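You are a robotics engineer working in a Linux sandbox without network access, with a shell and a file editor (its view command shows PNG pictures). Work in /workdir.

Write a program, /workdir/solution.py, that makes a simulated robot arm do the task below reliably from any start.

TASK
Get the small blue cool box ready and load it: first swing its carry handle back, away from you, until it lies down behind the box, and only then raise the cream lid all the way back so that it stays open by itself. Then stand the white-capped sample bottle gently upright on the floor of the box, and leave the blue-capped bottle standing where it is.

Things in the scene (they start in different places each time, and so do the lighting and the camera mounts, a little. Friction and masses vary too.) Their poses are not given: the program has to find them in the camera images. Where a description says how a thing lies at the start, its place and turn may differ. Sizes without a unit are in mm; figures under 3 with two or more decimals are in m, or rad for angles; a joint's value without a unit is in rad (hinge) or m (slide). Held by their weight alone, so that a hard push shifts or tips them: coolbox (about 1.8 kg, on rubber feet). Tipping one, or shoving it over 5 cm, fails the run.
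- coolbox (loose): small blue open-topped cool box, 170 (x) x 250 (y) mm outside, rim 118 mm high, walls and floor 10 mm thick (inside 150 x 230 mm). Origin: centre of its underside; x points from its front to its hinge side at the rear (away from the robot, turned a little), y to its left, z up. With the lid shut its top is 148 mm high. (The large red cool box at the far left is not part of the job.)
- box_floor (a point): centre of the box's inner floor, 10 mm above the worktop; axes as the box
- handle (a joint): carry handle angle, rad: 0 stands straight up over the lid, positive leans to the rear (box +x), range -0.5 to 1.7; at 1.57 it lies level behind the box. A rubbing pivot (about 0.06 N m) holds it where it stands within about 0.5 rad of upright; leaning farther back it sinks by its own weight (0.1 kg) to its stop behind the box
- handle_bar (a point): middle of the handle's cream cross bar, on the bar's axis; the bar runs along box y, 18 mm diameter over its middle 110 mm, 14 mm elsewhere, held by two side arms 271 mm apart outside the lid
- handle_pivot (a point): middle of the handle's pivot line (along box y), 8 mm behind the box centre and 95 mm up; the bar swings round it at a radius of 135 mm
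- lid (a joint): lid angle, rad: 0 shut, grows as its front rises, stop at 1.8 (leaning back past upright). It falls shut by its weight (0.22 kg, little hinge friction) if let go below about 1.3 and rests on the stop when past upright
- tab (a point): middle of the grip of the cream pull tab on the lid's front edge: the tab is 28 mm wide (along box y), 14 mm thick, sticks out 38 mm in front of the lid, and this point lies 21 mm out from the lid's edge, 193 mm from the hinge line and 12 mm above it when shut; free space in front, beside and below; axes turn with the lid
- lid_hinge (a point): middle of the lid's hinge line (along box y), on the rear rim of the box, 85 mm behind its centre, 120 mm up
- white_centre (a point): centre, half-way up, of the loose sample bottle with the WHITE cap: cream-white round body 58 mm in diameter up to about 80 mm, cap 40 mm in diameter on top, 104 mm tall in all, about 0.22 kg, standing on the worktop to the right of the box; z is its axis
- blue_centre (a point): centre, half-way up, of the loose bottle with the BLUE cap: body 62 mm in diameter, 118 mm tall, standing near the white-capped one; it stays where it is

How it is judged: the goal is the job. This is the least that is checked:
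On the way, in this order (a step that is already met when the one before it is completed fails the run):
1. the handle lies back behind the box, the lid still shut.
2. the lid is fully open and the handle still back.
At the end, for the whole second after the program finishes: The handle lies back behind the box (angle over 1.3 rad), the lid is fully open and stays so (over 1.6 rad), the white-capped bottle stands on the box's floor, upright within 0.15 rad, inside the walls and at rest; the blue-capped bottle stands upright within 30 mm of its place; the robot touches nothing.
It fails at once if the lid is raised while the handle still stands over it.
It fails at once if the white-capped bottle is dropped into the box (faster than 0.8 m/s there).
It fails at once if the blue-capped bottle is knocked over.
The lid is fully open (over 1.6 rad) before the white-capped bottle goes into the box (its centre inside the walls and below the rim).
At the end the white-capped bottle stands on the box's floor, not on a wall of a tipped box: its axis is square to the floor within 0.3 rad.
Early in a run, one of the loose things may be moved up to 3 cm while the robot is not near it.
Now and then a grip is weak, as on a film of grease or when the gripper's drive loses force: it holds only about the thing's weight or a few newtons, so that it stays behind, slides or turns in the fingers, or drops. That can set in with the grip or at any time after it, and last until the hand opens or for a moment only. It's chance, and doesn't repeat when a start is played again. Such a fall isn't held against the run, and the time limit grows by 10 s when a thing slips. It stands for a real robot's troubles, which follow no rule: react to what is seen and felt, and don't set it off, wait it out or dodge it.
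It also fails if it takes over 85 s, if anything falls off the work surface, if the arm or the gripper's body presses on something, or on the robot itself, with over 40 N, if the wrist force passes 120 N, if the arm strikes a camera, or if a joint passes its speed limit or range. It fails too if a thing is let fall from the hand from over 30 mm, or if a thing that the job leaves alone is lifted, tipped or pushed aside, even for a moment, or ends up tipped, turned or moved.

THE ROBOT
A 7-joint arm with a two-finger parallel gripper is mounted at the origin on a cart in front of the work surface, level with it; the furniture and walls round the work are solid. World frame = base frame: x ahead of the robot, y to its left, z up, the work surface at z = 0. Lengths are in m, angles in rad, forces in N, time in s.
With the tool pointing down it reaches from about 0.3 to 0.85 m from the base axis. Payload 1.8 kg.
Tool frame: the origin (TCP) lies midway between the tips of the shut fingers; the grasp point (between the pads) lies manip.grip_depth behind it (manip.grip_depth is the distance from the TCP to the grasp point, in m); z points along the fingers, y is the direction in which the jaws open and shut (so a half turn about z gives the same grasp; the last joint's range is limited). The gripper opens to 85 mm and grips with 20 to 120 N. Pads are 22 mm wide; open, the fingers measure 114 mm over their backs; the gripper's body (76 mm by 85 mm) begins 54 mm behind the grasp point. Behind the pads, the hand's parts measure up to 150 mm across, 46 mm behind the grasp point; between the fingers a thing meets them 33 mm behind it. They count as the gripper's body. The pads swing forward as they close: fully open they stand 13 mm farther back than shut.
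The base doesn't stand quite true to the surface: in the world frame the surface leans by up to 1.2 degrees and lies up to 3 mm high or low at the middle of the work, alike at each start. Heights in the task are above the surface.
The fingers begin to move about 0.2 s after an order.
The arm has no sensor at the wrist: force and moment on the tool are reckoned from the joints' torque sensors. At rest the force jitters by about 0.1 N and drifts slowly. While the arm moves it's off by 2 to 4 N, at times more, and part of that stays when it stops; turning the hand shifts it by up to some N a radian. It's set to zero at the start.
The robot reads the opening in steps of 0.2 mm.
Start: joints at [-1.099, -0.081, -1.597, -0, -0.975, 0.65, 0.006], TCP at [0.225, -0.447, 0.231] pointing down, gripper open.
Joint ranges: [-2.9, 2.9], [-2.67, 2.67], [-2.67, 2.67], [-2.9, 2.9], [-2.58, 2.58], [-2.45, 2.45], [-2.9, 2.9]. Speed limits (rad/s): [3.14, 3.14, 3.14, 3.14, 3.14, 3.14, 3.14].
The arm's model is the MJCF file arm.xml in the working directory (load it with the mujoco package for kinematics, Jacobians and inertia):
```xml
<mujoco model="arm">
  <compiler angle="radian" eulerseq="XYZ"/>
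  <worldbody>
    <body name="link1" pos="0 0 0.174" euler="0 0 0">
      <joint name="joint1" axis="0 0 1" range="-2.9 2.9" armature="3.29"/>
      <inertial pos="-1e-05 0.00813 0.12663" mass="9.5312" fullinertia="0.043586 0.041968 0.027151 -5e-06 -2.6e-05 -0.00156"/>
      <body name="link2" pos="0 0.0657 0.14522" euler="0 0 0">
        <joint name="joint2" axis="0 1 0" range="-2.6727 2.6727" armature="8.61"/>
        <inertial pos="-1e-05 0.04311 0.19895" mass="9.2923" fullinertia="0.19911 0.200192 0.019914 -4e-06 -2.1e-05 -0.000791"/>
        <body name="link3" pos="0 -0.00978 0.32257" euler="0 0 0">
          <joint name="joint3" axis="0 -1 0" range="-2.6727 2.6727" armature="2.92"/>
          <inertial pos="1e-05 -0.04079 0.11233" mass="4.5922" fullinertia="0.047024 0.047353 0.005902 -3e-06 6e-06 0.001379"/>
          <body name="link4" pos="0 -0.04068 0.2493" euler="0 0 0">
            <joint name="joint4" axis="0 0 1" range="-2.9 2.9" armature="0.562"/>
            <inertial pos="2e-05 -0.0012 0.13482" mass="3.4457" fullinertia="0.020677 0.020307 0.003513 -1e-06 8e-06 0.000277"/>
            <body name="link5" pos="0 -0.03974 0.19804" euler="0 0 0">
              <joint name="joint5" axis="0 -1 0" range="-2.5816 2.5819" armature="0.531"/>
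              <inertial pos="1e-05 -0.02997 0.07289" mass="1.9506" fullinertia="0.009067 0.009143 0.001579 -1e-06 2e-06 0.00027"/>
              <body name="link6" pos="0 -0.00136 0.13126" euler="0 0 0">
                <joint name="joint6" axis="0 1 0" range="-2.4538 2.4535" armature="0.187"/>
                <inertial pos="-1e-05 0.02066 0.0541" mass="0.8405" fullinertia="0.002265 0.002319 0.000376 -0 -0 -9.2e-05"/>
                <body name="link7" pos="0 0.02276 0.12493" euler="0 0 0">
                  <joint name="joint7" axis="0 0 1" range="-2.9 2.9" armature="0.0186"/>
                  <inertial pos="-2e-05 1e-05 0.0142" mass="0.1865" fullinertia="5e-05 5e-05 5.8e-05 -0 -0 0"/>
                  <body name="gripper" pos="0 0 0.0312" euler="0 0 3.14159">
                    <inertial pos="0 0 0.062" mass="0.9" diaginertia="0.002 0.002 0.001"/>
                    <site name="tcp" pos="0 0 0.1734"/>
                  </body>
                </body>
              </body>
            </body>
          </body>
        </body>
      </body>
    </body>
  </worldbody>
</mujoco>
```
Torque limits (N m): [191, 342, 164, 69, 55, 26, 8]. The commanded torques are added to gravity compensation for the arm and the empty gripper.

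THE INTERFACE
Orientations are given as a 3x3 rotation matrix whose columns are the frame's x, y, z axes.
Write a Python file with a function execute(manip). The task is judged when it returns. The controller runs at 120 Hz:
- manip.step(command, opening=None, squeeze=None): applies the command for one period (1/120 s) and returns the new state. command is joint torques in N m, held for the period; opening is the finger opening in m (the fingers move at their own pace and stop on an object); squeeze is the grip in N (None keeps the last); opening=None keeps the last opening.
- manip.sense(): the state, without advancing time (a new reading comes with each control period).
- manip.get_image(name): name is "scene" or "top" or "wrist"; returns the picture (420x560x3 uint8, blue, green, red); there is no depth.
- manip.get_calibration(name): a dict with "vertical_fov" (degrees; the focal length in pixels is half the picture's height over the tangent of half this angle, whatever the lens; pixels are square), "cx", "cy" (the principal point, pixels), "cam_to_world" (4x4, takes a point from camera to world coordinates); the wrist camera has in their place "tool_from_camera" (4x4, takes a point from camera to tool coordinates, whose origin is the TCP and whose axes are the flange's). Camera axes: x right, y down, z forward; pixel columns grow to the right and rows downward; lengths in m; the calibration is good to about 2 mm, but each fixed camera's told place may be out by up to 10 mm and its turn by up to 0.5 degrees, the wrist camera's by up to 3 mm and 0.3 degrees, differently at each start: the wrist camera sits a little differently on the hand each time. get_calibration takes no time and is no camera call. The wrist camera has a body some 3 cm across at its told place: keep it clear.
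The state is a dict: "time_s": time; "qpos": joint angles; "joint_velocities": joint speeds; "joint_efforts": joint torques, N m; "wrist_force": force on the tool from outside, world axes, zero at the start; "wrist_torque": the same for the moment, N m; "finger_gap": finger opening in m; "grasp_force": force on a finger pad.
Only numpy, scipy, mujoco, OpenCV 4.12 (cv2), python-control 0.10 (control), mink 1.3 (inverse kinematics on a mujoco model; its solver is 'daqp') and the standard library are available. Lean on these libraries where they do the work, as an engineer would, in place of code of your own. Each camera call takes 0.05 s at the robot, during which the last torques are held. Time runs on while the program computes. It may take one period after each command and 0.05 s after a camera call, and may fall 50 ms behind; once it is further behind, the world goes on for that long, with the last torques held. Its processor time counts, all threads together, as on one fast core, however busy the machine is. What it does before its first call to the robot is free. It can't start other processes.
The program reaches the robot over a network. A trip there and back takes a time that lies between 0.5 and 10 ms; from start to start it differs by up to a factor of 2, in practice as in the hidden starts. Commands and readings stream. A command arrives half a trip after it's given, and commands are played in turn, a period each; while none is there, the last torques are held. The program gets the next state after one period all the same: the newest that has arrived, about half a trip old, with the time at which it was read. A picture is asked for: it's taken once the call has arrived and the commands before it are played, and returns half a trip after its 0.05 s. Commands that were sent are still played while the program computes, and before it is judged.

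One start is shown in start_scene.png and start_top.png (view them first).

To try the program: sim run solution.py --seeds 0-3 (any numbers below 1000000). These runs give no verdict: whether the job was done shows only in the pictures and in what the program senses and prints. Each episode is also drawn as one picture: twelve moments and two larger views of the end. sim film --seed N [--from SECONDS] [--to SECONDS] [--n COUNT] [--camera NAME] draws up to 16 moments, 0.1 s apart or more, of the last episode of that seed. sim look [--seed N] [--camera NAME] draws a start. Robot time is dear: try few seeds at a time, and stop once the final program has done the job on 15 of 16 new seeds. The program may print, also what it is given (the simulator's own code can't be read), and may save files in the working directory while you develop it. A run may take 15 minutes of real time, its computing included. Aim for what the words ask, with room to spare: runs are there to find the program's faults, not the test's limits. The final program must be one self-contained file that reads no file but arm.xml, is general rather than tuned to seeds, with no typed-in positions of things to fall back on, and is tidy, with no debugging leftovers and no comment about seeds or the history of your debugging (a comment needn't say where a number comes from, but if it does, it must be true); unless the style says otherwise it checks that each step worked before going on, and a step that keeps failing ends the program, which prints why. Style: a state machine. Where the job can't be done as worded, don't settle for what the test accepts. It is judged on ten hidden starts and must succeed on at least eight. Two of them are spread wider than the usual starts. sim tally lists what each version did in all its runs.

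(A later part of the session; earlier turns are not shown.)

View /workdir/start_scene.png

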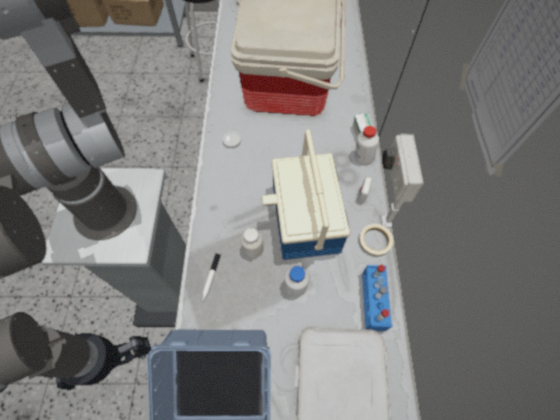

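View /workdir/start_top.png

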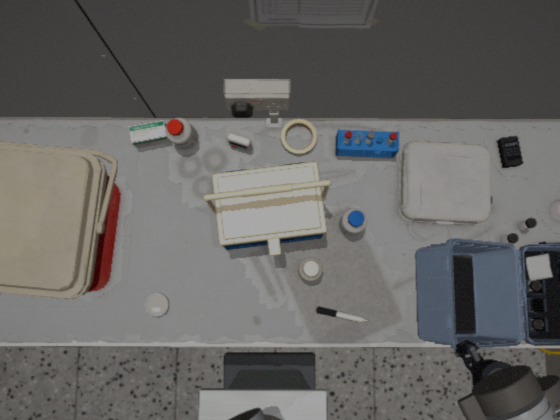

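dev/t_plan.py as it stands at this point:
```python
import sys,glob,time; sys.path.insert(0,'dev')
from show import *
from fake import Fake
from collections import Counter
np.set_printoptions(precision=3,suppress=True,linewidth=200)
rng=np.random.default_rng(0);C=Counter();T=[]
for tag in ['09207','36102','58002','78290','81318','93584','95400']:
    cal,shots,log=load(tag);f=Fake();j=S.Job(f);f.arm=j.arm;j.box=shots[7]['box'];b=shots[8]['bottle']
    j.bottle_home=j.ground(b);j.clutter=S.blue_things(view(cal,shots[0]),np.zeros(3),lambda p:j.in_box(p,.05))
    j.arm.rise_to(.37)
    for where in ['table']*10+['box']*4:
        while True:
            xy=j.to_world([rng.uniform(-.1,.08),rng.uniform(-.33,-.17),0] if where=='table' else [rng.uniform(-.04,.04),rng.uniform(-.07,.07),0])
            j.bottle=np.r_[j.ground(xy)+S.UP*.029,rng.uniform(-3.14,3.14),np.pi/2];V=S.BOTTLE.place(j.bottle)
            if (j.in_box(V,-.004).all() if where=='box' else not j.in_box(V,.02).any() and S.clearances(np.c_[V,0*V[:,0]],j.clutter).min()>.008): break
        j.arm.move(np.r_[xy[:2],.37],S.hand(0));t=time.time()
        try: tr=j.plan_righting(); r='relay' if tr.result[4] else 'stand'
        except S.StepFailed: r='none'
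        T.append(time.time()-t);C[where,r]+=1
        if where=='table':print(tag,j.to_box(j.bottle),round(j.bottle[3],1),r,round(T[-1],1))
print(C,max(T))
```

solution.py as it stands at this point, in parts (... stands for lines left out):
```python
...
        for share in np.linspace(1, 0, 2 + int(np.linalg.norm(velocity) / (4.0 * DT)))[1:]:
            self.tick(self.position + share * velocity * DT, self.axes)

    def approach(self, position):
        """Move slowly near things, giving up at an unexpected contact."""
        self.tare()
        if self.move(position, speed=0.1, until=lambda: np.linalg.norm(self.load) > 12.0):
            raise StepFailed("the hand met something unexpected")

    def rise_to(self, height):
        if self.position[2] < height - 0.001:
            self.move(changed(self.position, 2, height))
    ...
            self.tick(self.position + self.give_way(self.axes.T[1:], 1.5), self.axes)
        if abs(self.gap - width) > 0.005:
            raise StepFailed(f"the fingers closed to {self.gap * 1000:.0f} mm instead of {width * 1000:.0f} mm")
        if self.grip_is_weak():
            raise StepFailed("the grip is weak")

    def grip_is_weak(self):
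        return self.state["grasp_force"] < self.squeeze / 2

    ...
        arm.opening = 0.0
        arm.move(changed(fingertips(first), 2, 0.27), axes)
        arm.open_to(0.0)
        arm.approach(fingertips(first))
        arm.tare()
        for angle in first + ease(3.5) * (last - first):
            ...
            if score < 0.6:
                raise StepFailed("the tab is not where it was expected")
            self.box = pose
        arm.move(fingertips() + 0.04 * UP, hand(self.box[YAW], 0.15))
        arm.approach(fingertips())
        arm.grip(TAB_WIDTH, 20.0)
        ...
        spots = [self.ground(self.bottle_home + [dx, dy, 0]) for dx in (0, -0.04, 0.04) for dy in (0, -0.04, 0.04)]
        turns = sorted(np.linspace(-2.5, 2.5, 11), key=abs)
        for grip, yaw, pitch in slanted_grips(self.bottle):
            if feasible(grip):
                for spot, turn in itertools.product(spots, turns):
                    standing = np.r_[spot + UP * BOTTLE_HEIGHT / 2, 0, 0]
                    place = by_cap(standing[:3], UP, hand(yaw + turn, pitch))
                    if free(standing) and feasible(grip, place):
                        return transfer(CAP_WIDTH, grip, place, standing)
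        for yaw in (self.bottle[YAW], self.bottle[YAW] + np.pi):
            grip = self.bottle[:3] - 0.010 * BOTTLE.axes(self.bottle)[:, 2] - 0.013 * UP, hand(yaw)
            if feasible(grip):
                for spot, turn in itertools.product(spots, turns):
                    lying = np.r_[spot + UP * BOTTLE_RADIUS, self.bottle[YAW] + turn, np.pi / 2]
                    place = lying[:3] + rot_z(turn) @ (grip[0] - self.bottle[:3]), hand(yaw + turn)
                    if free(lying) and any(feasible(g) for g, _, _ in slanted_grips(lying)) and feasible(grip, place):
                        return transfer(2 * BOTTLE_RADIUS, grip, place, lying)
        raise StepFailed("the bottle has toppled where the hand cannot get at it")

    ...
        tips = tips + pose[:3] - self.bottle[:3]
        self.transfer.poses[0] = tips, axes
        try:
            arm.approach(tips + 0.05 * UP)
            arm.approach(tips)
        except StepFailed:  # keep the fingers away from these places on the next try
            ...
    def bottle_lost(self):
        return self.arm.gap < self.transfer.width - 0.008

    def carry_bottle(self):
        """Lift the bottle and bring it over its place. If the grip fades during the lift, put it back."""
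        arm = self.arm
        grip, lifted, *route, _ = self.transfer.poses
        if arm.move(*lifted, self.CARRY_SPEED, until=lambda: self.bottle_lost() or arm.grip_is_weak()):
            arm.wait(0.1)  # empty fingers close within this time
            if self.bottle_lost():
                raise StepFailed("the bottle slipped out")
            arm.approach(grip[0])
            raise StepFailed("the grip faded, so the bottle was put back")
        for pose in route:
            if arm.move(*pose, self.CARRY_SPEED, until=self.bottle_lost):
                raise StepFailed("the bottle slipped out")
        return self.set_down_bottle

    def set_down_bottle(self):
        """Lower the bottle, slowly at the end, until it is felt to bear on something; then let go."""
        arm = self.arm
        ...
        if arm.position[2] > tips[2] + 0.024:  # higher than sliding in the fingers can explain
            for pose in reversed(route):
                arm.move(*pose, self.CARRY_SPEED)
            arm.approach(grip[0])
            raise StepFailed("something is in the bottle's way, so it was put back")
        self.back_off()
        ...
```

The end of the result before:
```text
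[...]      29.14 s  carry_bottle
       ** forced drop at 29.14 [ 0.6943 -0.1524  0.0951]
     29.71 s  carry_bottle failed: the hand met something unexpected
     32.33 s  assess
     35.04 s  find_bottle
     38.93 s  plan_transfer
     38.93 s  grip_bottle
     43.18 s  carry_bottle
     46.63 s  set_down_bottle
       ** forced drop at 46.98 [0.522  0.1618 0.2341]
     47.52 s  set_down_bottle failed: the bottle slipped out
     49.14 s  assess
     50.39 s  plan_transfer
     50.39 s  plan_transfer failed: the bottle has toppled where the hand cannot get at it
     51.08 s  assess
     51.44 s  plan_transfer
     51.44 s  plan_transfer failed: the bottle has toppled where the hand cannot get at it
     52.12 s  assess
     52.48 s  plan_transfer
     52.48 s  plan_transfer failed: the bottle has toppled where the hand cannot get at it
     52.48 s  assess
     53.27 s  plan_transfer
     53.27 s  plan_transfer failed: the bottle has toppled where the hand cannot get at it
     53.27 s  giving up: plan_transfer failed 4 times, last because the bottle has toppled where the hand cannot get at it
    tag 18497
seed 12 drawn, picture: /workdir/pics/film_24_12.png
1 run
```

```bash
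cd /workdir; python dev/show.py 18497 28 35; cp /tmp/a.png /tmp/c.png; sim film --seed 12 --from 28.9 --to 30.5 --n 12 --camera wrist; cp pics/$(ls -t pics | head -1) /tmp/d.png;  sim film --seed 12 --from 46.9 --to 48.1 --n 12 --camera wrist;  cp pics/$(ls -t pics | head -1) /tmp/e.png
```

View /tmp/c.png

View /tmp/d.png

View /tmp/e.png

View /workdir/pics/film_23_10.png

```text
picture: /workdir/pics/part_1_12.png
picture: /workdir/pics/part_2_12.png
Traceback (most recent call last):
  File "/workdir/dev/show.py", line 26, in <module>
    sheet(ims,'/tmp/b.png')
    ~~~~~^^^^^^^^^^^^^^^^^^
  File "/workdir/dev/show.py", line 16, in sheet
    ims=ims+[np.zeros_like(ims[0])]*(-len(ims)%n); cv2.imwrite(out,np.vstack([np.hstack(ims[i:i+n]) for i in range(0,len(ims),n)]))
                           ~~~^^^
IndexError: list index out of range
```

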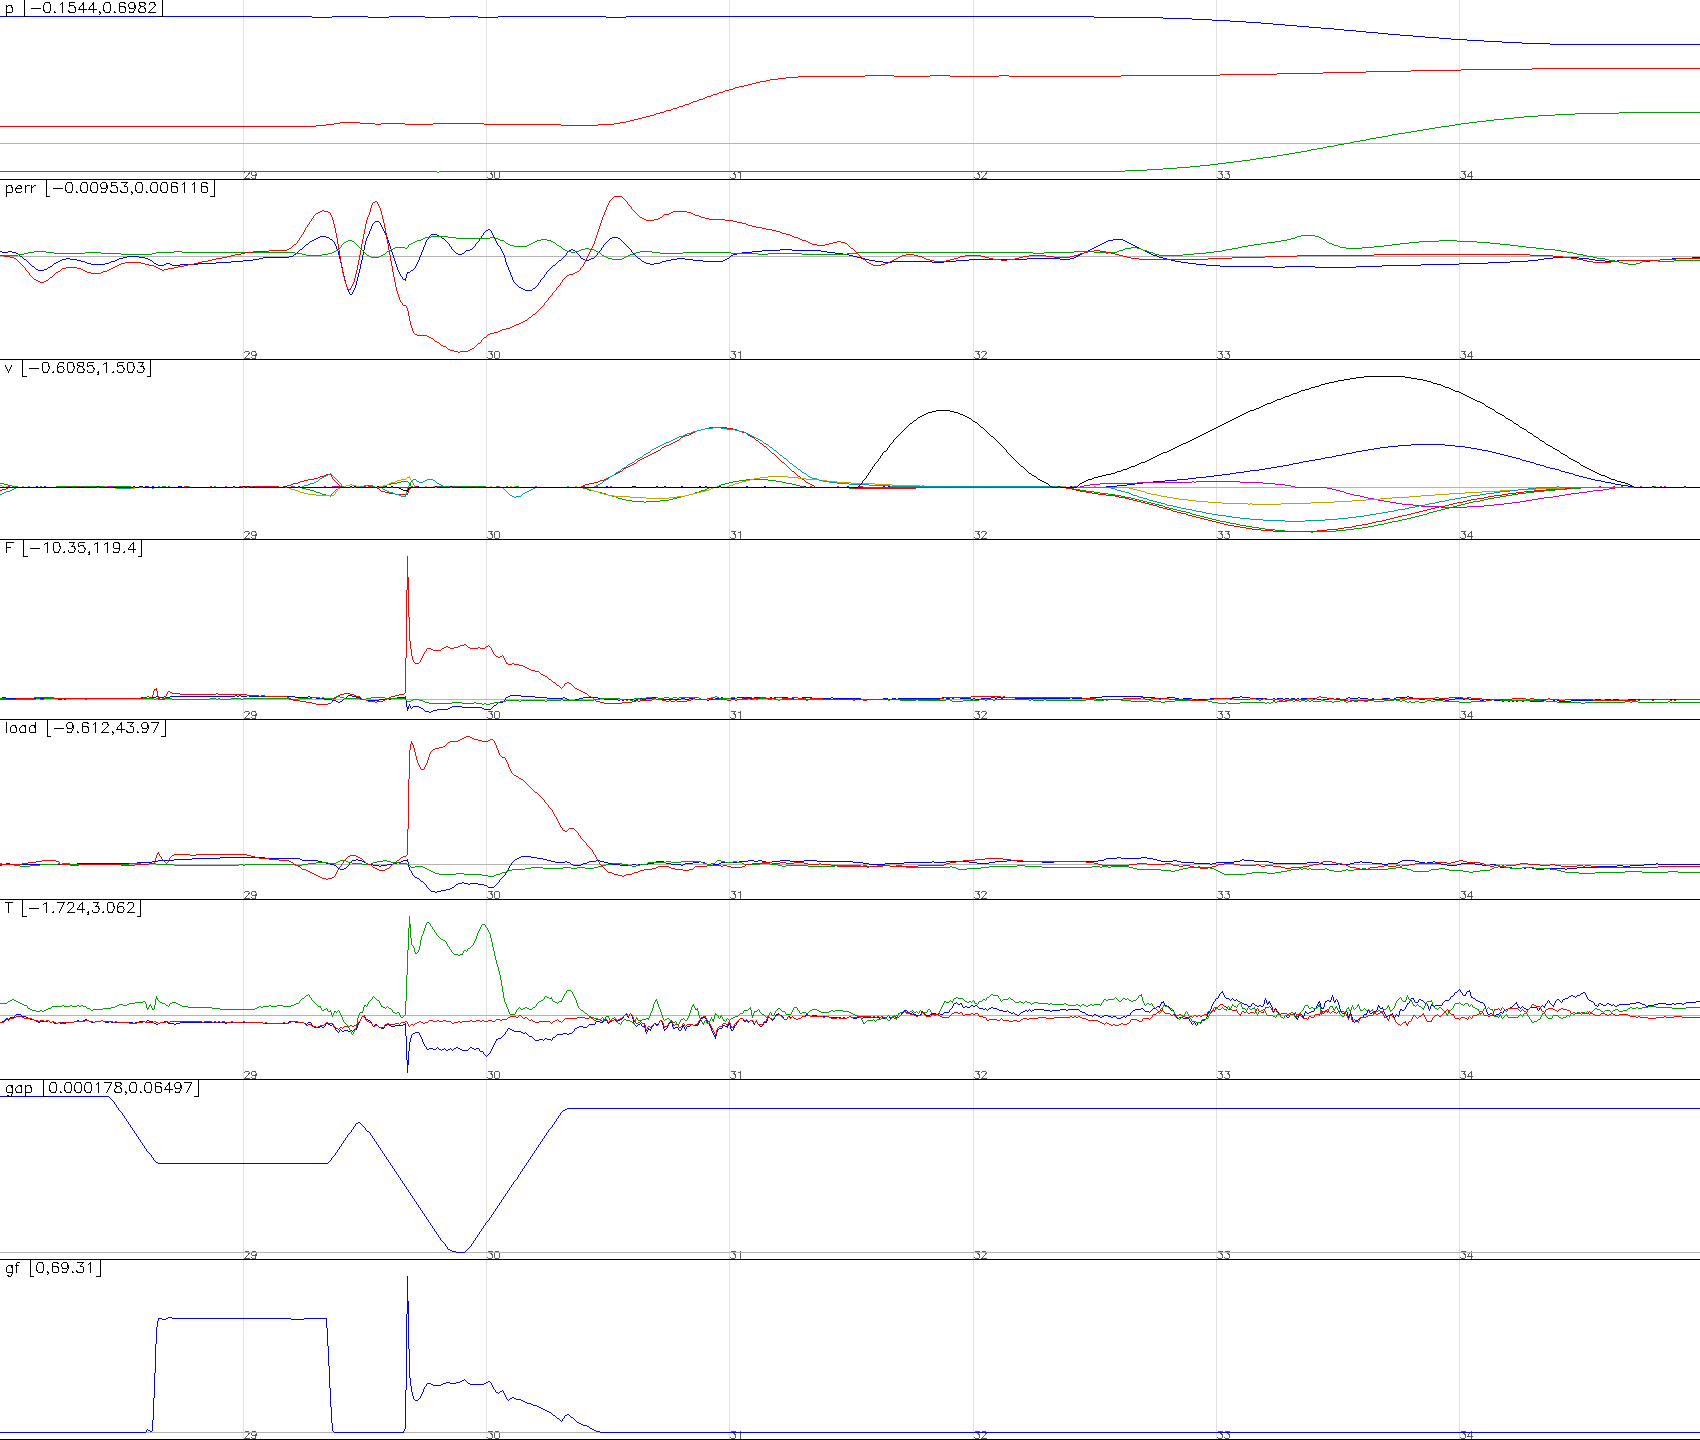

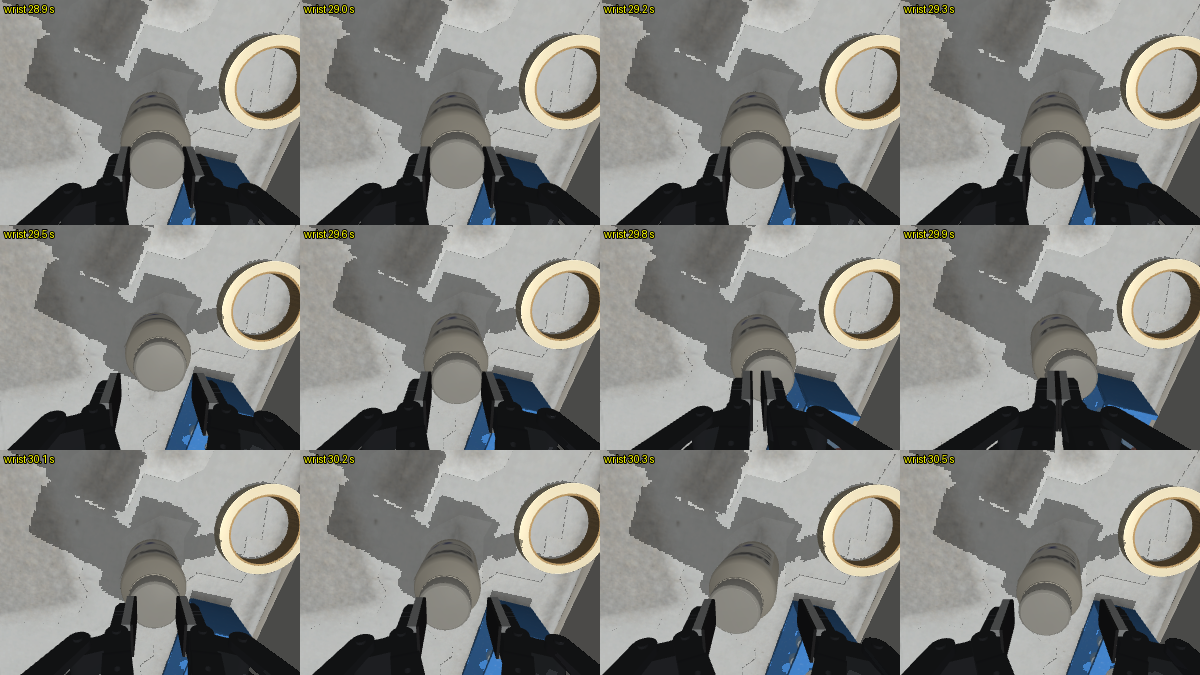

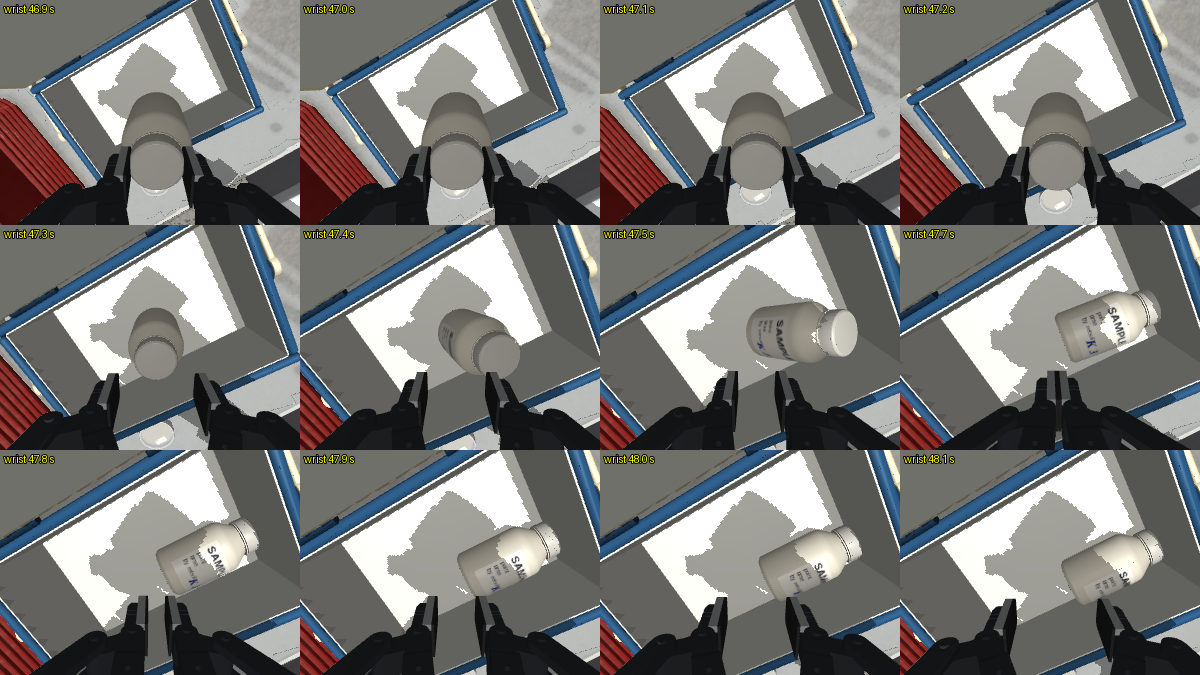

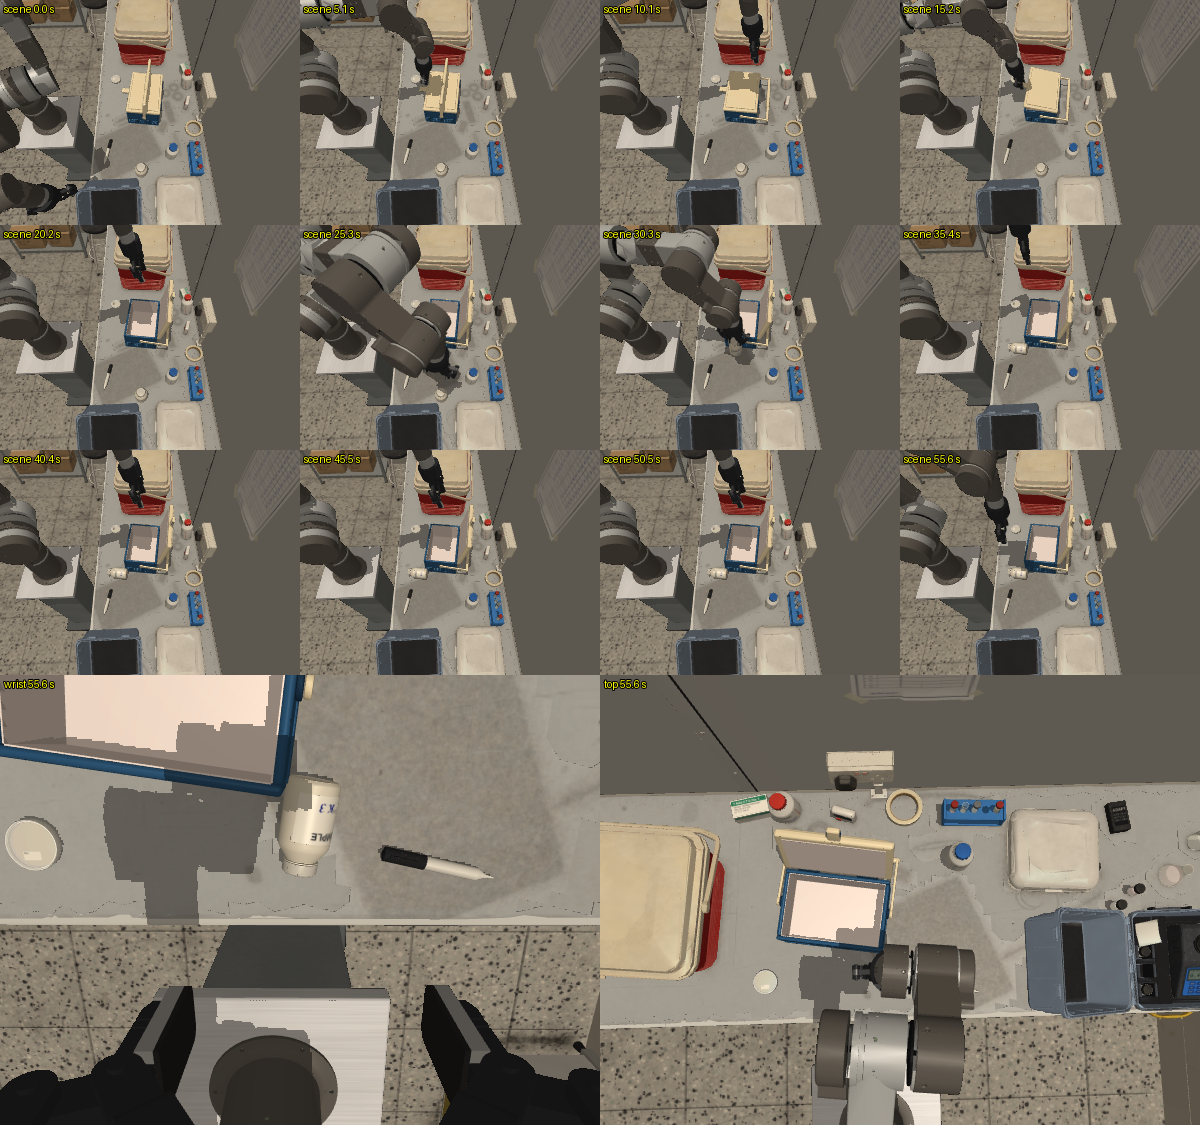

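```bash
cd /workdir; python - <<'E'
s=open('solution.py').read()
def rep(a,b):
    global s
    assert s.count(a)==1,a
    s=s.replace(a,b)
def between(a,b,new):
    global s
    i=s.index(a); j=s.index(b,i) if b else len(s); s=s[:i]+new+s[j:]
between("    def carry_bottle","    def set_down_bottle",'''    def carry_bottle(self):
        for pose in self.transfer.poses[1:-1]:
            if self.arm.move(*pose, self.CARRY_SPEED, until=self.bottle_lost):
                raise StepFailed("the bottle slipped out")
        return self.set_down_bottle

''')
between("    def grip_is_weak","    def look(","")
rep("        if self.grip_is_weak():\n",'        if self.state["grasp_force"] < squeeze / 2:\n')
between("    def approach(","    def rise_to",'''    def approach(self, position, speed=0.06):
        """Move slowly near things; at an unexpected contact, ease off and give up."""
        self.tare()
        direction = (position - self.position) / max(np.linalg.norm(position - self.position), 1e-6)
        if self.move(position, speed=speed, until=lambda: np.linalg.norm(self.load) > 12.0):
            self.move(self.measured_pose()[0] - 0.004 * direction)
            raise StepFailed("the hand met something unexpected")

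''')
rep("arm.approach(tips + 0.05 * UP)","arm.approach(tips + 0.04 * UP, speed=0.12)")
rep("arm.move(fingertips() + 0.04 * UP,","arm.move(fingertips() + 0.035 * UP,")
rep("arm.approach(fingertips(first))","arm.approach(fingertips(first), speed=0.1)")
rep("            arm.approach(grip[0])\n            raise StepFailed(\"something","            arm.move(grip[0] + 0.04 * UP)\n            arm.approach(grip[0])\n            raise StepFailed(\"something")
between("        for yaw in (self.bottle[YAW], self.bottle[YAW] + np.pi):","            if feasible(grip):\n                for spot, turn in itertools.product(spots, turns):\n                    lying",'''        holds = ((2 * BOTTLE_RADIUS, -0.010), (2 * BOTTLE_RADIUS, -0.038), (CAP_WIDTH, 0.044))  # width, place along it
        for (width, along), yaw in itertools.product(holds, (self.bottle[YAW], self.bottle[YAW] + np.pi)):
            grip = self.bottle[:3] + along * BOTTLE.axes(self.bottle)[:, 2] - 0.013 * UP, hand(yaw)
''')
rep("return transfer(2 * BOTTLE_RADIUS, grip, place, lying)","return transfer(width, grip, place, lying)")
open('solution.py','w').write(s)
E
python dev/t_plan.py | tail -1; cat solution.py
```

```text
Counter({('table', 'relay'): 53, ('box', 'none'): 20, ('table', 'none'): 13, ('box', 'relay'): 8, ('table', 'stand'): 4}) 1.7973296642303467
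"""Swing the cool box's handle back, open its lid and stand the white-capped bottle inside.

Things are found by fitting the outlines of their known shapes to the pictures: roughly with
the fixed cameras, then exactly with the wrist camera just before each action. The job is a
state machine (class Job); every action is followed by a look that checks its result.
"""
import itertools
from collections import Counter, namedtuple

import cv2
import mink
import mujoco
import numpy as np
from scipy.optimize import least_squares
from scipy.spatial.distance import cdist
from scipy.spatial.transform import Rotation, Slerp

DT = 1 / 120
UP = np.array([0.0, 0.0, 1.0])
BLUISH, BLUE = -0.11, -0.25  # warmth (see View) below which a pixel counts as such

# The cool box, in its own frame.
HINGE = np.array([0.085, 0.0, 0.120])
PIVOT = np.array([0.008, 0.0, 0.095])
BAR = np.array([0.008, 0.0, 0.230])  # with the handle upright
TAB_GRIP = np.array([-0.110, 0.0, 0.132])  # with the lid shut
TAB_WIDTH = 0.028
LID_TOP, RIM, FLOOR = 0.148, 0.118, 0.010
INSIDE = np.array([0.075, 0.115])  # half sizes
HANDLE_RANGE = (-0.5, 1.7)
LID_STOP = 1.8

# The bottles; the white-capped one unless named otherwise.
BOTTLE_HEIGHT, BOTTLE_RADIUS = 0.104, 0.029
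CAP_WIDTH = 0.040
BLUE_BOTTLE_HEIGHT = 0.118

# Spheres (x, y, z, radius; tool frame) round the part-open fingers, knuckles, body and camera.
HAND_SPHERES = np.array([[0, side * y, z, r] for side in (-1, 1) for y, z, r in
                         ((0.040, -0.014, 0.012), (0.046, -0.040, 0.016), (0.054, -0.070, 0.022))]
                        + [[0, 0, -0.11, 0.045], [0, 0, -0.19, 0.05], [0.083, -0.006, -0.142, 0.025]])


class StepFailed(Exception):
    """A step did not have its intended result."""


# -------------------------------------------------------------------------------- geometry

def rot_y(a):
    return Rotation.from_rotvec([0, a, 0]).as_matrix()


def rot_z(a):
    return Rotation.from_rotvec([0, 0, a]).as_matrix()


def swing(points, axis_point, angle):
    """Turn box-frame points about a line along the box's y axis."""
    return (points - axis_point) @ rot_y(angle).T + axis_point


def hand(yaw, pitch=0.0):
    """Tool orientation pointing down, camera towards `yaw`, fingers tipped that way by `pitch`."""
    return rot_z(yaw) @ rot_y(-pitch) @ np.diag([1.0, -1.0, -1.0])


def changed(values, index, value):
    """A copy with one entry replaced."""
    values = np.array(values, float)
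    values[index] = value
    return values


def hand_spheres(position, axes):
    return np.c_[position + HAND_SPHERES[:, :3] @ axes.T, HAND_SPHERES[:, 3]]


def clearances(spheres, columns):
    """Distance from each sphere (x, y, z, radius) to the nearest upright column (x, y, height)."""
    across = cdist(spheres[:, :2], columns[:, :2], "sqeuclidean")
    over = np.maximum(spheres[:, 2:3] - columns[:, 2], 0)
    return np.sqrt((across + over ** 2).min(axis=1)) - spheres[:, 3]


def ring(centre, radius):
    """Columns on a circle, as high as its centre."""
    angles = np.linspace(0, 2 * np.pi, 16, endpoint=False)
    return centre + radius * np.c_[np.cos(angles), np.sin(angles), np.zeros(16)]


def ease(seconds):
    """Minimum-jerk progress from 0 to 1, one value per control period."""
    n = max(2, round(seconds / DT))
    u = np.arange(1, n + 1) / n
    return np.minimum(u ** 3 * (10 - 15 * u + 6 * u * u), 1.0)


# ---------------------------------------------------------------------------------- shapes

def block(x, y, z, radius):
    """A block with rounded edges."""
    corners = itertools.product(*[(lo + radius, hi - radius) for lo, hi in (x, y, z)])
    return np.array(list(corners)), radius


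def turned(profile, radius):
    """A body of revolution about z with rounded edges; `profile` lists (radius, height)."""
    angles = np.linspace(0, 2 * np.pi, 24, endpoint=False)
    return np.array([[(r - radius) * np.cos(a), (r - radius) * np.sin(a), z]
                     for r, z in profile for a in angles]), radius


class Shape:
    """Convex parts, each the hull of some points grown by a radius, that look warm in a picture."""

    contrast = 0.025  # warmth step per pixel that counts as a clear edge
    warmth = (-np.inf, np.inf)  # range of warmth believable on either side of the outline
    pale_part = None  # a part that is not warm and so cuts a hole in the others

    def __init__(self, parts):
        self.points = np.vstack([points for points, _ in parts])
        ends = np.cumsum([0] + [len(points) for points, _ in parts])
        self.parts = [(np.arange(a, b), r) for a, b, (_, r) in zip(ends, ends[1:], parts)]


class BoxShape(Shape):
    """The box's cream parts. Pose: x, y, z, yaw, pitch, roll, handle angle, lid angle."""

    HANDLE_PARTS = (2, 3, 4)

    def __init__(self, with_handle):
        lid = [block((-0.087, 0.087), (-0.128, 0.128), (0.1215, 0.140), 0.005),
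               block((-0.125, -0.080), (-0.014, 0.014), (0.125, 0.139), 0.003)]
        handle = [(BAR + [[0, -0.1355, 0], [0, 0.1355, 0]], 0.007),
                  block((0, 0.016), (0.1325, 0.1385), (0.09, 0.23), 0.002),
                  block((0, 0.016), (-0.1385, -0.1325), (0.09, 0.23), 0.002)]
        super().__init__(lid + handle if with_handle else lid)

    @staticmethod
    def axes(pose):
        return Rotation.from_euler("zyx", pose[3:6]).as_matrix()

    def place(self, pose):
        lid, handle = np.split(self.points, [16])
        points = np.vstack([swing(lid, HINGE, pose[7]), swing(handle, PIVOT, pose[6])])
        return points @ self.axes(pose).T + pose[:3]


class BottleShape(Shape):
    """The white-capped bottle. Pose: centre x, y, z, heading of its lean, lean from upright."""

    contrast, warmth, pale_part = 0.010, (BLUE, 0.2), 1

    def __init__(self):
        super().__init__([turned([(BOTTLE_RADIUS, 0.004), (BOTTLE_RADIUS, 0.068), (0.020, 0.080)], 0.004),
                          turned([(CAP_WIDTH / 2, 0.087), (0.019, 0.103)], 0.001)])

    @staticmethod
    def axes(pose):
        return rot_z(pose[3]) @ rot_y(pose[4])

    def place(self, pose):
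        return (self.points - UP * BOTTLE_HEIGHT / 2) @ self.axes(pose).T + pose[:3]


BOX, LID, BOTTLE = BoxShape(True), BoxShape(False), BottleShape()
YAW, LEAN, HANDLE_ANGLE, LID_ANGLE = 3, 4, 6, 7  # places in a pose


# ---------------------------------------------------------------------------------- vision

class View:
    """A picture with its camera. It is read as warmth, log(yellow / blue), which ignores shadows."""

    def __init__(self, image, calibration, world_from_camera):
        self.size = np.array(image.shape[1::-1])
        self.focal = image.shape[0] / 2 / np.tan(np.radians(calibration["vertical_fov"]) / 2)
        self.centre = np.array([calibration["cx"], calibration["cy"]])
        self.axes, self.origin = world_from_camera[:3, :3], world_from_camera[:3, 3]
        log = np.log(cv2.GaussianBlur(image.astype(np.float32), (0, 0), 0.9) + 6)
        warmth = (log[..., 1] + log[..., 2]) / 2 - log[..., 0]
        self.warmth = warmth - np.median(warmth[::4, ::4])
        clipped = np.maximum(self.warmth, -0.15)
        self.gradient = np.dstack([cv2.Sobel(clipped, cv2.CV_32F, *d, scale=1 / 8) for d in ((1, 0), (0, 1))])

    def project(self, points):
        """Pixels of world points, and pixels per metre at each."""
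        local = (points - self.origin) @ self.axes
        scale = self.focal / np.maximum(local[..., 2], 0.02)
        return local[..., :2] * scale[..., None] + self.centre, scale

    def on_plane(self, pixels, z):
        """World points at height z that are seen at these pixels."""
        rays = np.concatenate([(pixels - self.centre) / self.focal, np.ones_like(pixels[..., :1])], -1)
        rays = rays @ self.axes.T
        return self.origin + rays * (z - self.origin[2]) / rays[..., 2:]

    def shows(self, pixels):
        return np.all((pixels >= 3) & (pixels < self.size - 3), axis=-1)


class Outline:
    """Sample points on the silhouette of a posed shape in one view."""

    def __init__(self, view, shape, pose, spacing=4.0, only_in_frame=True):
        self.view = view
        vertices = shape.place(pose)
        uv, scale = view.project(vertices)
        samples, hulls = [], []
        for part, (index, radius) in enumerate(shape.parts):
            a = index[cv2.convexHull(uv[index].astype(np.float32), returnPoints=False).ravel()]
            b = np.roll(a, -1)
            side = uv[b] - uv[a]
            length = np.hypot(*side.T) + 1e-9
            normal = np.c_[side[:, 1], -side[:, 0]] / length[:, None]
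            start = np.r_[0, np.cumsum(length)]
            along = np.arange(spacing / 2, start[-1], spacing)
            j = np.searchsorted(start, along) - 1
            samples.append((a[j], b[j], (along - start[j]) / length[j], normal[j],
                            np.full(len(j), radius), np.full(len(j), part)))
            hulls.append((uv[a].astype(np.float32), radius * scale[a].mean()))
        columns = [np.concatenate(column) for column in zip(*samples)]
        self.a, self.b, self.share, self.normal, self.radius, self.part = columns
        pixels = self.pixels(vertices)
        keep = view.shows(pixels) | (not only_in_frame)
        pale = self.part == shape.pale_part
        for part, (hull, margin) in enumerate(hulls):
            depth = margin + np.array([cv2.pointPolygonTest(hull, p, True) for p in pixels.tolist()])
            keep &= (self.part == part) | np.where(pale, depth > 1.5, depth < -1.5)
        self.normal[pale] *= -1
        self.radius[pale] *= -1
        self.a, self.b, self.share, self.normal, self.radius, self.part = [c[keep] for c in columns]
        self.uv = pixels[keep]

    def pixels(self, vertices):
        """Where the samples appear when the shape's vertices are at `vertices`."""
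        a, b = vertices[self.a], vertices[self.b]
        uv, scale = self.view.project(a + (b - a) * self.share[:, None])
        return uv + self.normal * (self.radius * scale)[:, None]

    def sample(self, image, offsets):
        """The image's values at these offsets along each sample's outward normal."""
        at = self.uv[:, None] + offsets[:, None] * self.normal[:, None]
        return cv2.remap(image, at.astype(np.float32), None, cv2.INTER_LINEAR)

    def steps(self, offsets):
        """Outward fall of warmth at these offsets."""
        return -(self.sample(self.view.gradient, offsets) * self.normal[:, None]).sum(-1)

    def edges(self, reach):
        """The best edge within `reach` pixels of each sample, and its strength."""
        offsets = np.arange(-reach, reach + 0.01, 0.5)
        steps = self.steps(offsets)
        j = np.clip((steps * (1 - 0.5 * (offsets / reach) ** 2)).argmax(1), 1, len(offsets) - 2)
        lo, mid, hi = (steps[np.arange(len(j)), j + k] for k in (-1, 0, 1))
        shift = offsets[j] + 0.25 * np.clip((hi - lo) / np.maximum(2 * mid - lo - hi, 1e-6), -1, 1)
        return self.uv + shift[:, None] * self.normal, mid * (mid >= np.maximum(lo, hi))


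def support(view, shape, pose, parts=None):
    """Share of the outline (or of some of its parts) that lies on a clear edge."""
    outline = Outline(view, shape, pose)
    if len(outline.uv) < 8:
        return 0.0
    clear = np.clip(outline.steps(np.array([-1.0, 0.0, 1.0])).max(1) / shape.contrast, 0, 1)
    beside = outline.sample(view.warmth, np.array([-2.0, 3.0]))
    clear *= np.all((beside > shape.warmth[0]) & (beside < shape.warmth[1]), axis=1)
    if parts is not None:
        clear = clear[np.isin(outline.part, parts)]
    return float(clear.sum() / max(len(clear), 8))


def refine(view, shape, guess, spread):
    """Pull the outline on to the nearest edges. `spread` is how far each number may be off."""
    guess, spread = np.array(guess, float), np.array(spread, float)
    basis = np.diag(spread)[spread > 0]
    x = np.zeros(len(basis))
    for reach in (6, 3, 3):
        outline = Outline(view, shape, guess + x @ basis)
        if len(outline.uv) < 8:
            break
        edges, strength = outline.edges(reach)
        weight = np.clip(strength / shape.contrast, 0, 1)

        def misfit(x):
            off = outline.pixels(shape.place(guess + x @ basis)) - edges
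            return np.r_[weight * (off * outline.normal).sum(1), x]

        x = least_squares(misfit, x, loss="soft_l1" if reach > 4 else "cauchy", f_scale=reach / 5, max_nfev=6).x
    return guess + x @ basis


def search(view, shape, guesses, height, allowed, count):
    """Slide the guesses' outlines over the picture; return the best distinct poses, best first.

    `height` is about that of the outline; `allowed` says which (x, y) places may be returned.
    """
    bins, pad = 16, 160
    strength, facing = cv2.cartToPolar(-view.gradient[..., 0], -view.gradient[..., 1])
    strength, facing = np.minimum(strength / shape.contrast, 1), facing * (bins / (2 * np.pi))
    edge_maps = []  # one for each way an edge can face, at half size
    for k in range(bins):
        alike = np.clip(1.8 - np.abs((facing - k + bins / 2) % bins - bins / 2), 0, 1)
        edge_maps.append(np.pad(cv2.dilate(strength * alike, None)[::2, ::2], pad))
    columns, rows = view.size // 2
    places = view.on_plane(2.0 * np.dstack(np.meshgrid(np.arange(columns), np.arange(rows))), height)[..., :2]
    scores = []
    for guess in guesses:
        outline = Outline(view, shape, guess, spacing=3.0, only_in_frame=False)
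        anchor = view.project(np.r_[guess[:2], height])[0]
        cells = pad + np.clip(np.round((outline.uv - anchor) / 2), -pad, pad).astype(int)
        ways = np.round(np.arctan2(*outline.normal.T[::-1]) * bins / (2 * np.pi)).astype(int) % bins
        total = sum(edge_maps[k][v:v + rows, u:u + columns] for k, (u, v) in zip(ways, cells))
        scores.append(total / len(cells))
    best, which = np.where(allowed(places), np.max(scores, 0), 0), np.argmax(scores, 0)
    poses = []
    while len(poses) < count and best.max() > 0:
        at = np.unravel_index(best.argmax(), best.shape)
        poses.append(np.r_[places[at], guesses[which[at]][2:]])
        best[np.linalg.norm(places - places[at], axis=2) < 0.02] = 0
    return poses


def locate(view, shape, guesses, height, allowed, spread, count=1):
    """Search and refine. Returns (support, pose) pairs."""
    poses = [refine(view, shape, pose, spread) for pose in search(view, shape, guesses, height, allowed, count)]
    return [(support(view, shape, pose), pose) for pose in poses]


def cross_checked(view, other_view, shape, guesses, height, allowed, spread):
    """Like `locate`, but scored by both fixed cameras, which may disagree by a few centimetres."""
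    found = []
    for score, pose in locate(view, shape, guesses, height, allowed, spread, count=3):
        again = locate(other_view, shape, [pose], height, near(pose, 0.035), spread)
< truncated lines 337-679 >
... view = self.measure_box()
        if self.box[LID_ANGLE] > 1.7:
            score, pose = self.sight_bottle(view, self.box, self.in_box)
            if score < 0.7:
                return self.find_bottle
            self.bottle = pose
            return self.plan_transfer if pose[LEAN] else self.check_bottle
        return self.open_lid if self.box[LID_ANGLE] > 0 or self.handle_is_back(view) else self.push_handle

    def push_handle(self):
        """Sweep the shut fingers along the bar's whole arc, until it is far enough back to sink."""
        arm, axes = self.arm, hand(self.box[YAW])

        def fingertips(angle):
            x, _, z = swing(BAR, PIVOT, angle)
            return self.to_world([x - 0.020, 0, max(z - 0.016, LID_TOP + 0.014)])

        first, last = HANDLE_RANGE[0] - 0.15, 1.2
        arm.opening = 0.0
        arm.move(changed(fingertips(first), 2, 0.27), axes)
        arm.open_to(0.0)
        arm.approach(fingertips(first), speed=0.1)
        arm.tare()
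        for angle in first + ease(3.5) * (last - first):
            arm.tick(fingertips(angle), axes)
            if np.linalg.norm(arm.load) > 12:
                arm.halt()
                raise StepFailed("the handle resists")
        arm.opening = 0.085
        return self.check_handle

    def check_handle(self):
        if not self.handle_is_back(self.measure_box()):
            raise StepFailed("the handle does not lie behind the box")
        return self.open_lid

    def open_lid(self):
        """Pinch the tab by its sides and carry it round the hinge; it swivels between the pads."""
        arm, start = self.arm, self.box[LID_ANGLE]

        def fingertips():
            return self.to_world(swing(TAB_GRIP, HINGE, start)) + 0.011 * arm.axes[:, 2]

        arm.opening = 0.052
        arm.move(fingertips() + 0.10 * UP, hand(self.box[YAW], 0.15))
        if start == 0:  # the box may have been moved while the hand was far from it
            view, = arm.look("wrist")
            score, pose = best_of(locate(view, LID, [self.box], 0.135, near(self.box, 0.04), [0.01, 0.01, 0, 0.05, 0, 0, 0, 0]))
            if score < 0.6:
                raise StepFailed("the tab is not where it was expected")
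            self.box = pose
        arm.move(fingertips() + 0.035 * UP, hand(self.box[YAW], 0.15))
        arm.approach(fingertips())
        arm.grip(TAB_WIDTH, 20.0)
        reached = self.turn_lid(start, LID_STOP - 0.04)
        if reached < 1.6:
            self.turn_lid(reached, start)
            raise StepFailed(f"the lid resists at {reached:.2f} rad")
        arm.open_to(0.06)
        return self.check_lid

    def turn_lid(self, start, end):
        """Lead the held tab along its arc, yielding across the arc. Returns the angle reached."""
        arm, axes = self.arm, BOX.axes(self.box)
        offset = arm.position - self.to_world(swing(TAB_GRIP, HINGE, start))
        for angle in start + ease(1.0 + 1.7 * abs(end - start)) * (end - start):
            tab = swing(TAB_GRIP, HINGE, angle)
            outward = axes @ (tab - HINGE) / np.linalg.norm(tab - HINGE)
            offset += arm.give_way(np.array([outward, axes[:, 1]]), 2.5)
            arm.tick(self.to_world(tab) + offset, arm.axes)
            if arm.gap < TAB_WIDTH - 0.008:
                arm.halt()
                raise StepFailed(f"the tab slipped out at {angle:.2f} rad")
            resistance = np.sign(end - start) * arm.load @ np.cross(outward, axes[:, 1])
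            if resistance > (9.0 if angle > 1.6 else 15.0):
                arm.halt()
                return angle
        return end

    def check_lid(self):
        self.measure_box()
        if self.box[LID_ANGLE] < 1.7:
            raise StepFailed(f"the lid stands at {self.box[LID_ANGLE]:.2f} rad")
        return self.find_bottle

    # ---- the bottle

    def bottle_postures(self, place):
        """(guesses, spread) for the bottle standing at a place and, once handled, for it lying there."""
        ground = self.ground(place)
        postures = [([np.r_[ground + UP * BOTTLE_HEIGHT / 2, 0, 0]], [0.01, 0.01, 0, 0, 0])]
        if self.transfer is not None:
            for headings in np.split(np.linspace(-np.pi, np.pi, 24, endpoint=False), 2):
                postures.append(([np.r_[ground + UP * BOTTLE_RADIUS, heading, np.pi / 2] for heading in headings],
                                 [0.01, 0.01, 0, 0.2, 0]))
        return postures

    def sight_bottle(self, view, place, allowed):
        """The best (support, pose) for the bottle in one view."""
        def possible(pose):
            return not self.in_box(pose) or np.all(self.in_box(BOTTLE.place(pose), 0.002))

        return best_of([found for guesses, spread in self.bottle_postures(place)
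                        for found in locate(view, BOTTLE, guesses, guesses[0][2], allowed, spread, count=2)
                        if possible(found[1])])

    def measure_bottle(self, place):
        """Measure the bottle from straight above a place near it. Returns whether it is there."""
        self.arm.rise_to(self.TRAVEL_HEIGHT)
        self.arm.move(np.r_[place[:2], self.TRAVEL_HEIGHT], hand(0.0), speed=0.4)
        score, pose = self.sight_bottle(*self.arm.look("wrist"), place, near(place, 0.06))
        if score > 0.7:
            self.bottle = pose
        return score > 0.7

    def find_bottle(self):
        """Find the bottle on the worktop with the fixed cameras and confirm it with the wrist camera."""
        def allowed(places):
            ok = in_reach(places) & ~self.in_box(places, 0.02)
            for place in self.false_bottles:
                ok &= ~near(place, 0.03)(places)
            return ok & (self.to_box(places)[..., 1] < (0.0 if self.transfer is None else 0.2))

        self.clear_the_view()
        top, scene = self.arm.look("top", "scene")
        score, rough = best_of([found for guesses, spread in self.bottle_postures(self.to_world([0, -0.3, 0]))
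                                for found in cross_checked(top, scene, BOTTLE, guesses, guesses[0][2], allowed, spread)])
        if score < 0.4:
            raise StepFailed("the white-capped bottle is not in sight")
        if not self.measure_bottle(rough):
            self.false_bottles.append(rough)
            raise StepFailed("what looked like the white-capped bottle is something else")
        camera_error = changed(self.bottle[:3] - rough[:3], 2, 0)
        self.clutter = blue_things(top, camera_error, lambda place: self.in_box(place, 0.035))
        if self.bottle_home is None:
            self.bottle_home = self.ground(self.bottle)
        return self.plan_transfer

    def obstacles(self):
        """Columns for the clutter and for the open box: its walls, handle and lid."""
        points = []
        for side in (-1, 1):
            points += [[0.08 * side, y, RIM] for y in np.linspace(-0.12, 0.12, 25)]
            points += [[x, 0.12 * side, RIM] for x in np.linspace(-0.08, 0.08, 17)]
            points += [[x, 0.138 * side, 0.105] for x in np.linspace(0, 0.15, 16)]
        points += [[x, y, 0.32] for x in np.linspace(0.10, 0.15, 4) for y in np.linspace(-0.128, 0.128, 20)]
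        return np.vstack([self.to_world(points), self.clutter, *self.bumps])

    def plan_transfer(self):
        self.transfer = self.plan_righting() if self.bottle[LEAN] else self.plan_loading()
        return self.grip_bottle

    def plan_loading(self):
        """Take the standing bottle by its cap, the hand turned to where there is room, into the box."""
        grip_height = BOTTLE_HEIGHT - 0.019
        tips, columns = self.ground(self.bottle) + grip_height * UP, self.obstacles()
        yaws = np.linspace(-1.8, 1.8, 37)
        room = np.array([clearances(hand_spheres(tips, hand(yaw)), columns) for yaw in yaws])
        crowding = (np.maximum(1 - room / 0.035, 0) ** 3).sum(axis=1)
        # Given room enough, the jaws lie nearly along the box's side, where the free strip runs.
        best = np.argmin(crowding + 0.005 * np.abs(yaws - 1.2))
        if room[best].min() < -0.015:  # the columns overstate things, and the approach is guarded
            raise StepFailed("there is no room for the hand round the bottle")
        yaw = yaws[best]
        # In the box the hand is turned a little, which keeps its camera away from the lid.
        at_grip, in_box = hand(yaw), hand(self.box[YAW] + np.copysign(0.5, yaw - self.box[YAW]))
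        spot, lift = self.to_world([-0.01, 0, FLOOR]), RIM + 0.035 + grip_height
        x, y = self.to_box(self.bottle)
        past_lid = self.to_world([x, y, lift] if x < 0 else [-0.01, np.copysign(0.21, y), lift])
        poses = [(tips, at_grip), (changed(tips, 2, past_lid[2]), at_grip), (past_lid, at_grip),
                 (changed(spot, 2, past_lid[2]), in_box), (spot + grip_height * UP, in_box)]
        return Transfer(CAP_WIDTH, poses, np.r_[spot + UP * BOTTLE_HEIGHT / 2, 0, 0])

    def plan_righting(self):
        """For a toppled bottle: take its cap at a slant, tip the hand over and stand it on the worktop.

        Where there is no room for that, first lay it down somewhere where there is.
        """
        columns, slant = self.obstacles(), np.pi / 4

        def feasible(*stations):
            """Can the hand dip to each of these tool poses in turn?"""
            if any(clearances(hand_spheres(*station), columns).min() < 0.004 for station in stations):
                return False
            path = [pose for station in stations for pose in (self.above(station), station, self.above(station))]
            return self.arm.can_follow(path, columns, self.CARRY_SPEED)

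        def transfer(width, grip, place, result):
            return Transfer(width, [grip, self.above(grip), self.above(place), place], result)

        def by_cap(centre, axis, axes):
            return centre + 0.042 * axis + 0.007 * axes[:, 2], axes

        def slanted_grips(pose):
            """Both grips on a lying bottle's cap, each with the hand's pitch once the bottle stands."""
            for yaw, pitch in ((pose[YAW] + np.pi, slant), (pose[YAW], -slant)):
                yield by_cap(pose[:3], BOTTLE.axes(pose)[:, 2], hand(yaw, pitch)), yaw, -pitch

        def free(pose):
            line = pose[:3] + np.outer([-0.025, 0, 0.025], BOTTLE.axes(pose)[:, 2])
            return clearances(np.c_[line, np.full(3, BOTTLE_RADIUS)], columns).min() > 0.015

        spots = [self.ground(self.bottle_home + [dx, dy, 0]) for dx in (0, -0.04, 0.04) for dy in (0, -0.04, 0.04)]
        turns = sorted(np.linspace(-2.5, 2.5, 11), key=abs)
        for grip, yaw, pitch in slanted_grips(self.bottle):
            if feasible(grip):
                for spot, turn in itertools.product(spots, turns):
                    standing = np.r_[spot + UP * BOTTLE_HEIGHT / 2, 0, 0]
                    place = by_cap(standing[:3], UP, hand(yaw + turn, pitch))
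                    if free(standing) and feasible(grip, place):
                        return transfer(CAP_WIDTH, grip, place, standing)
        holds = ((2 * BOTTLE_RADIUS, -0.010), (2 * BOTTLE_RADIUS, -0.038), (CAP_WIDTH, 0.044))  # width, place along it
        for (width, along), yaw in itertools.product(holds, (self.bottle[YAW], self.bottle[YAW] + np.pi)):
            grip = self.bottle[:3] + along * BOTTLE.axes(self.bottle)[:, 2] - 0.013 * UP, hand(yaw)
            if feasible(grip):
                for spot, turn in itertools.product(spots, turns):
                    lying = np.r_[spot + UP * BOTTLE_RADIUS, self.bottle[YAW] + turn, np.pi / 2]
                    place = lying[:3] + rot_z(turn) @ (grip[0] - self.bottle[:3]), hand(yaw + turn)
                    if free(lying) and any(feasible(g) for g, _, _ in slanted_grips(lying)) and feasible(grip, place):
                        return transfer(width, grip, place, lying)
        raise StepFailed("the bottle has toppled where the hand cannot get at it")

    def above(self, pose):
        return changed(pose[0], 2, self.TRAVEL_HEIGHT), pose[1]

    def grip_bottle(self):
        """Go down over the bottle, correct the aim with a close look, and grip."""
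        arm = self.arm
        tips, axes = self.transfer.poses[0]
        arm.opening = min(self.transfer.width + 0.025, 0.085)
        arm.move(*self.above((tips, axes)), speed=self.CARRY_SPEED)
        arm.move(tips + 0.12 * UP)
        view, = arm.look("wrist")
        score, pose = best_of(locate(view, BOTTLE, [self.bottle], self.bottle[2], near(self.bottle, 0.02), [0.01, 0.01, 0, 0, 0]))
        if score < 0.6:
            raise StepFailed("the bottle is not where it was expected")
        tips = tips + pose[:3] - self.bottle[:3]
        self.transfer.poses[0] = tips, axes
        try:
            arm.approach(tips + 0.04 * UP, speed=0.12)
            arm.approach(tips)
        except StepFailed:  # keep the fingers away from these places on the next try
            sides = arm.position + np.outer([-0.06, 0.06], axes[:, 1])
            self.bumps.extend(sides + 0.03 * UP)
            raise
        arm.grip(self.transfer.width, 50.0)
        return self.carry_bottle

    def bottle_lost(self):
        return self.arm.gap < self.transfer.width - 0.008

    def carry_bottle(self):
        for pose in self.transfer.poses[1:-1]:
            if self.arm.move(*pose, self.CARRY_SPEED, until=self.bottle_lost):
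                raise StepFailed("the bottle slipped out")
        return self.set_down_bottle

    def set_down_bottle(self):
        """Lower the bottle, slowly at the end, until it is felt to bear on something; then let go."""
        arm = self.arm
        grip, *route, (tips, _) = self.transfer.poses
        for height, speed, force in ((0.025, 0.13, 12.0), (-0.008, 0.018, 7.0)):
            arm.wait(0.15)
            arm.tare()
            if arm.move(tips + height * UP, speed=speed, until=lambda: arm.load[2] > force or self.bottle_lost()):
                break
        if self.bottle_lost():
            raise StepFailed("the bottle slipped out")
        if arm.position[2] > tips[2] + 0.024:  # higher than sliding in the fingers can explain
            for pose in reversed(route):
                arm.move(*pose, self.CARRY_SPEED)
            arm.move(grip[0] + 0.04 * UP)
            arm.approach(grip[0])
            raise StepFailed("something is in the bottle's way, so it was put back")
        self.back_off()
        self.bottle = self.transfer.result
        return self.check_bottle

    def check_bottle(self):
        if not self.in_box(self.bottle):
            if not self.measure_bottle(self.bottle):
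                raise StepFailed("the bottle is not where it was set down")
            return self.plan_transfer
        score, pose = self.sight_bottle(self.measure_box(), self.box, self.in_box)
        if score < 0.7 or pose[LEAN] or self.box[LID_ANGLE] < 1.7:
            raise StepFailed("the bottle is not seen standing in the open box")
        return None


def execute(manip):
    Job(manip).run()
```

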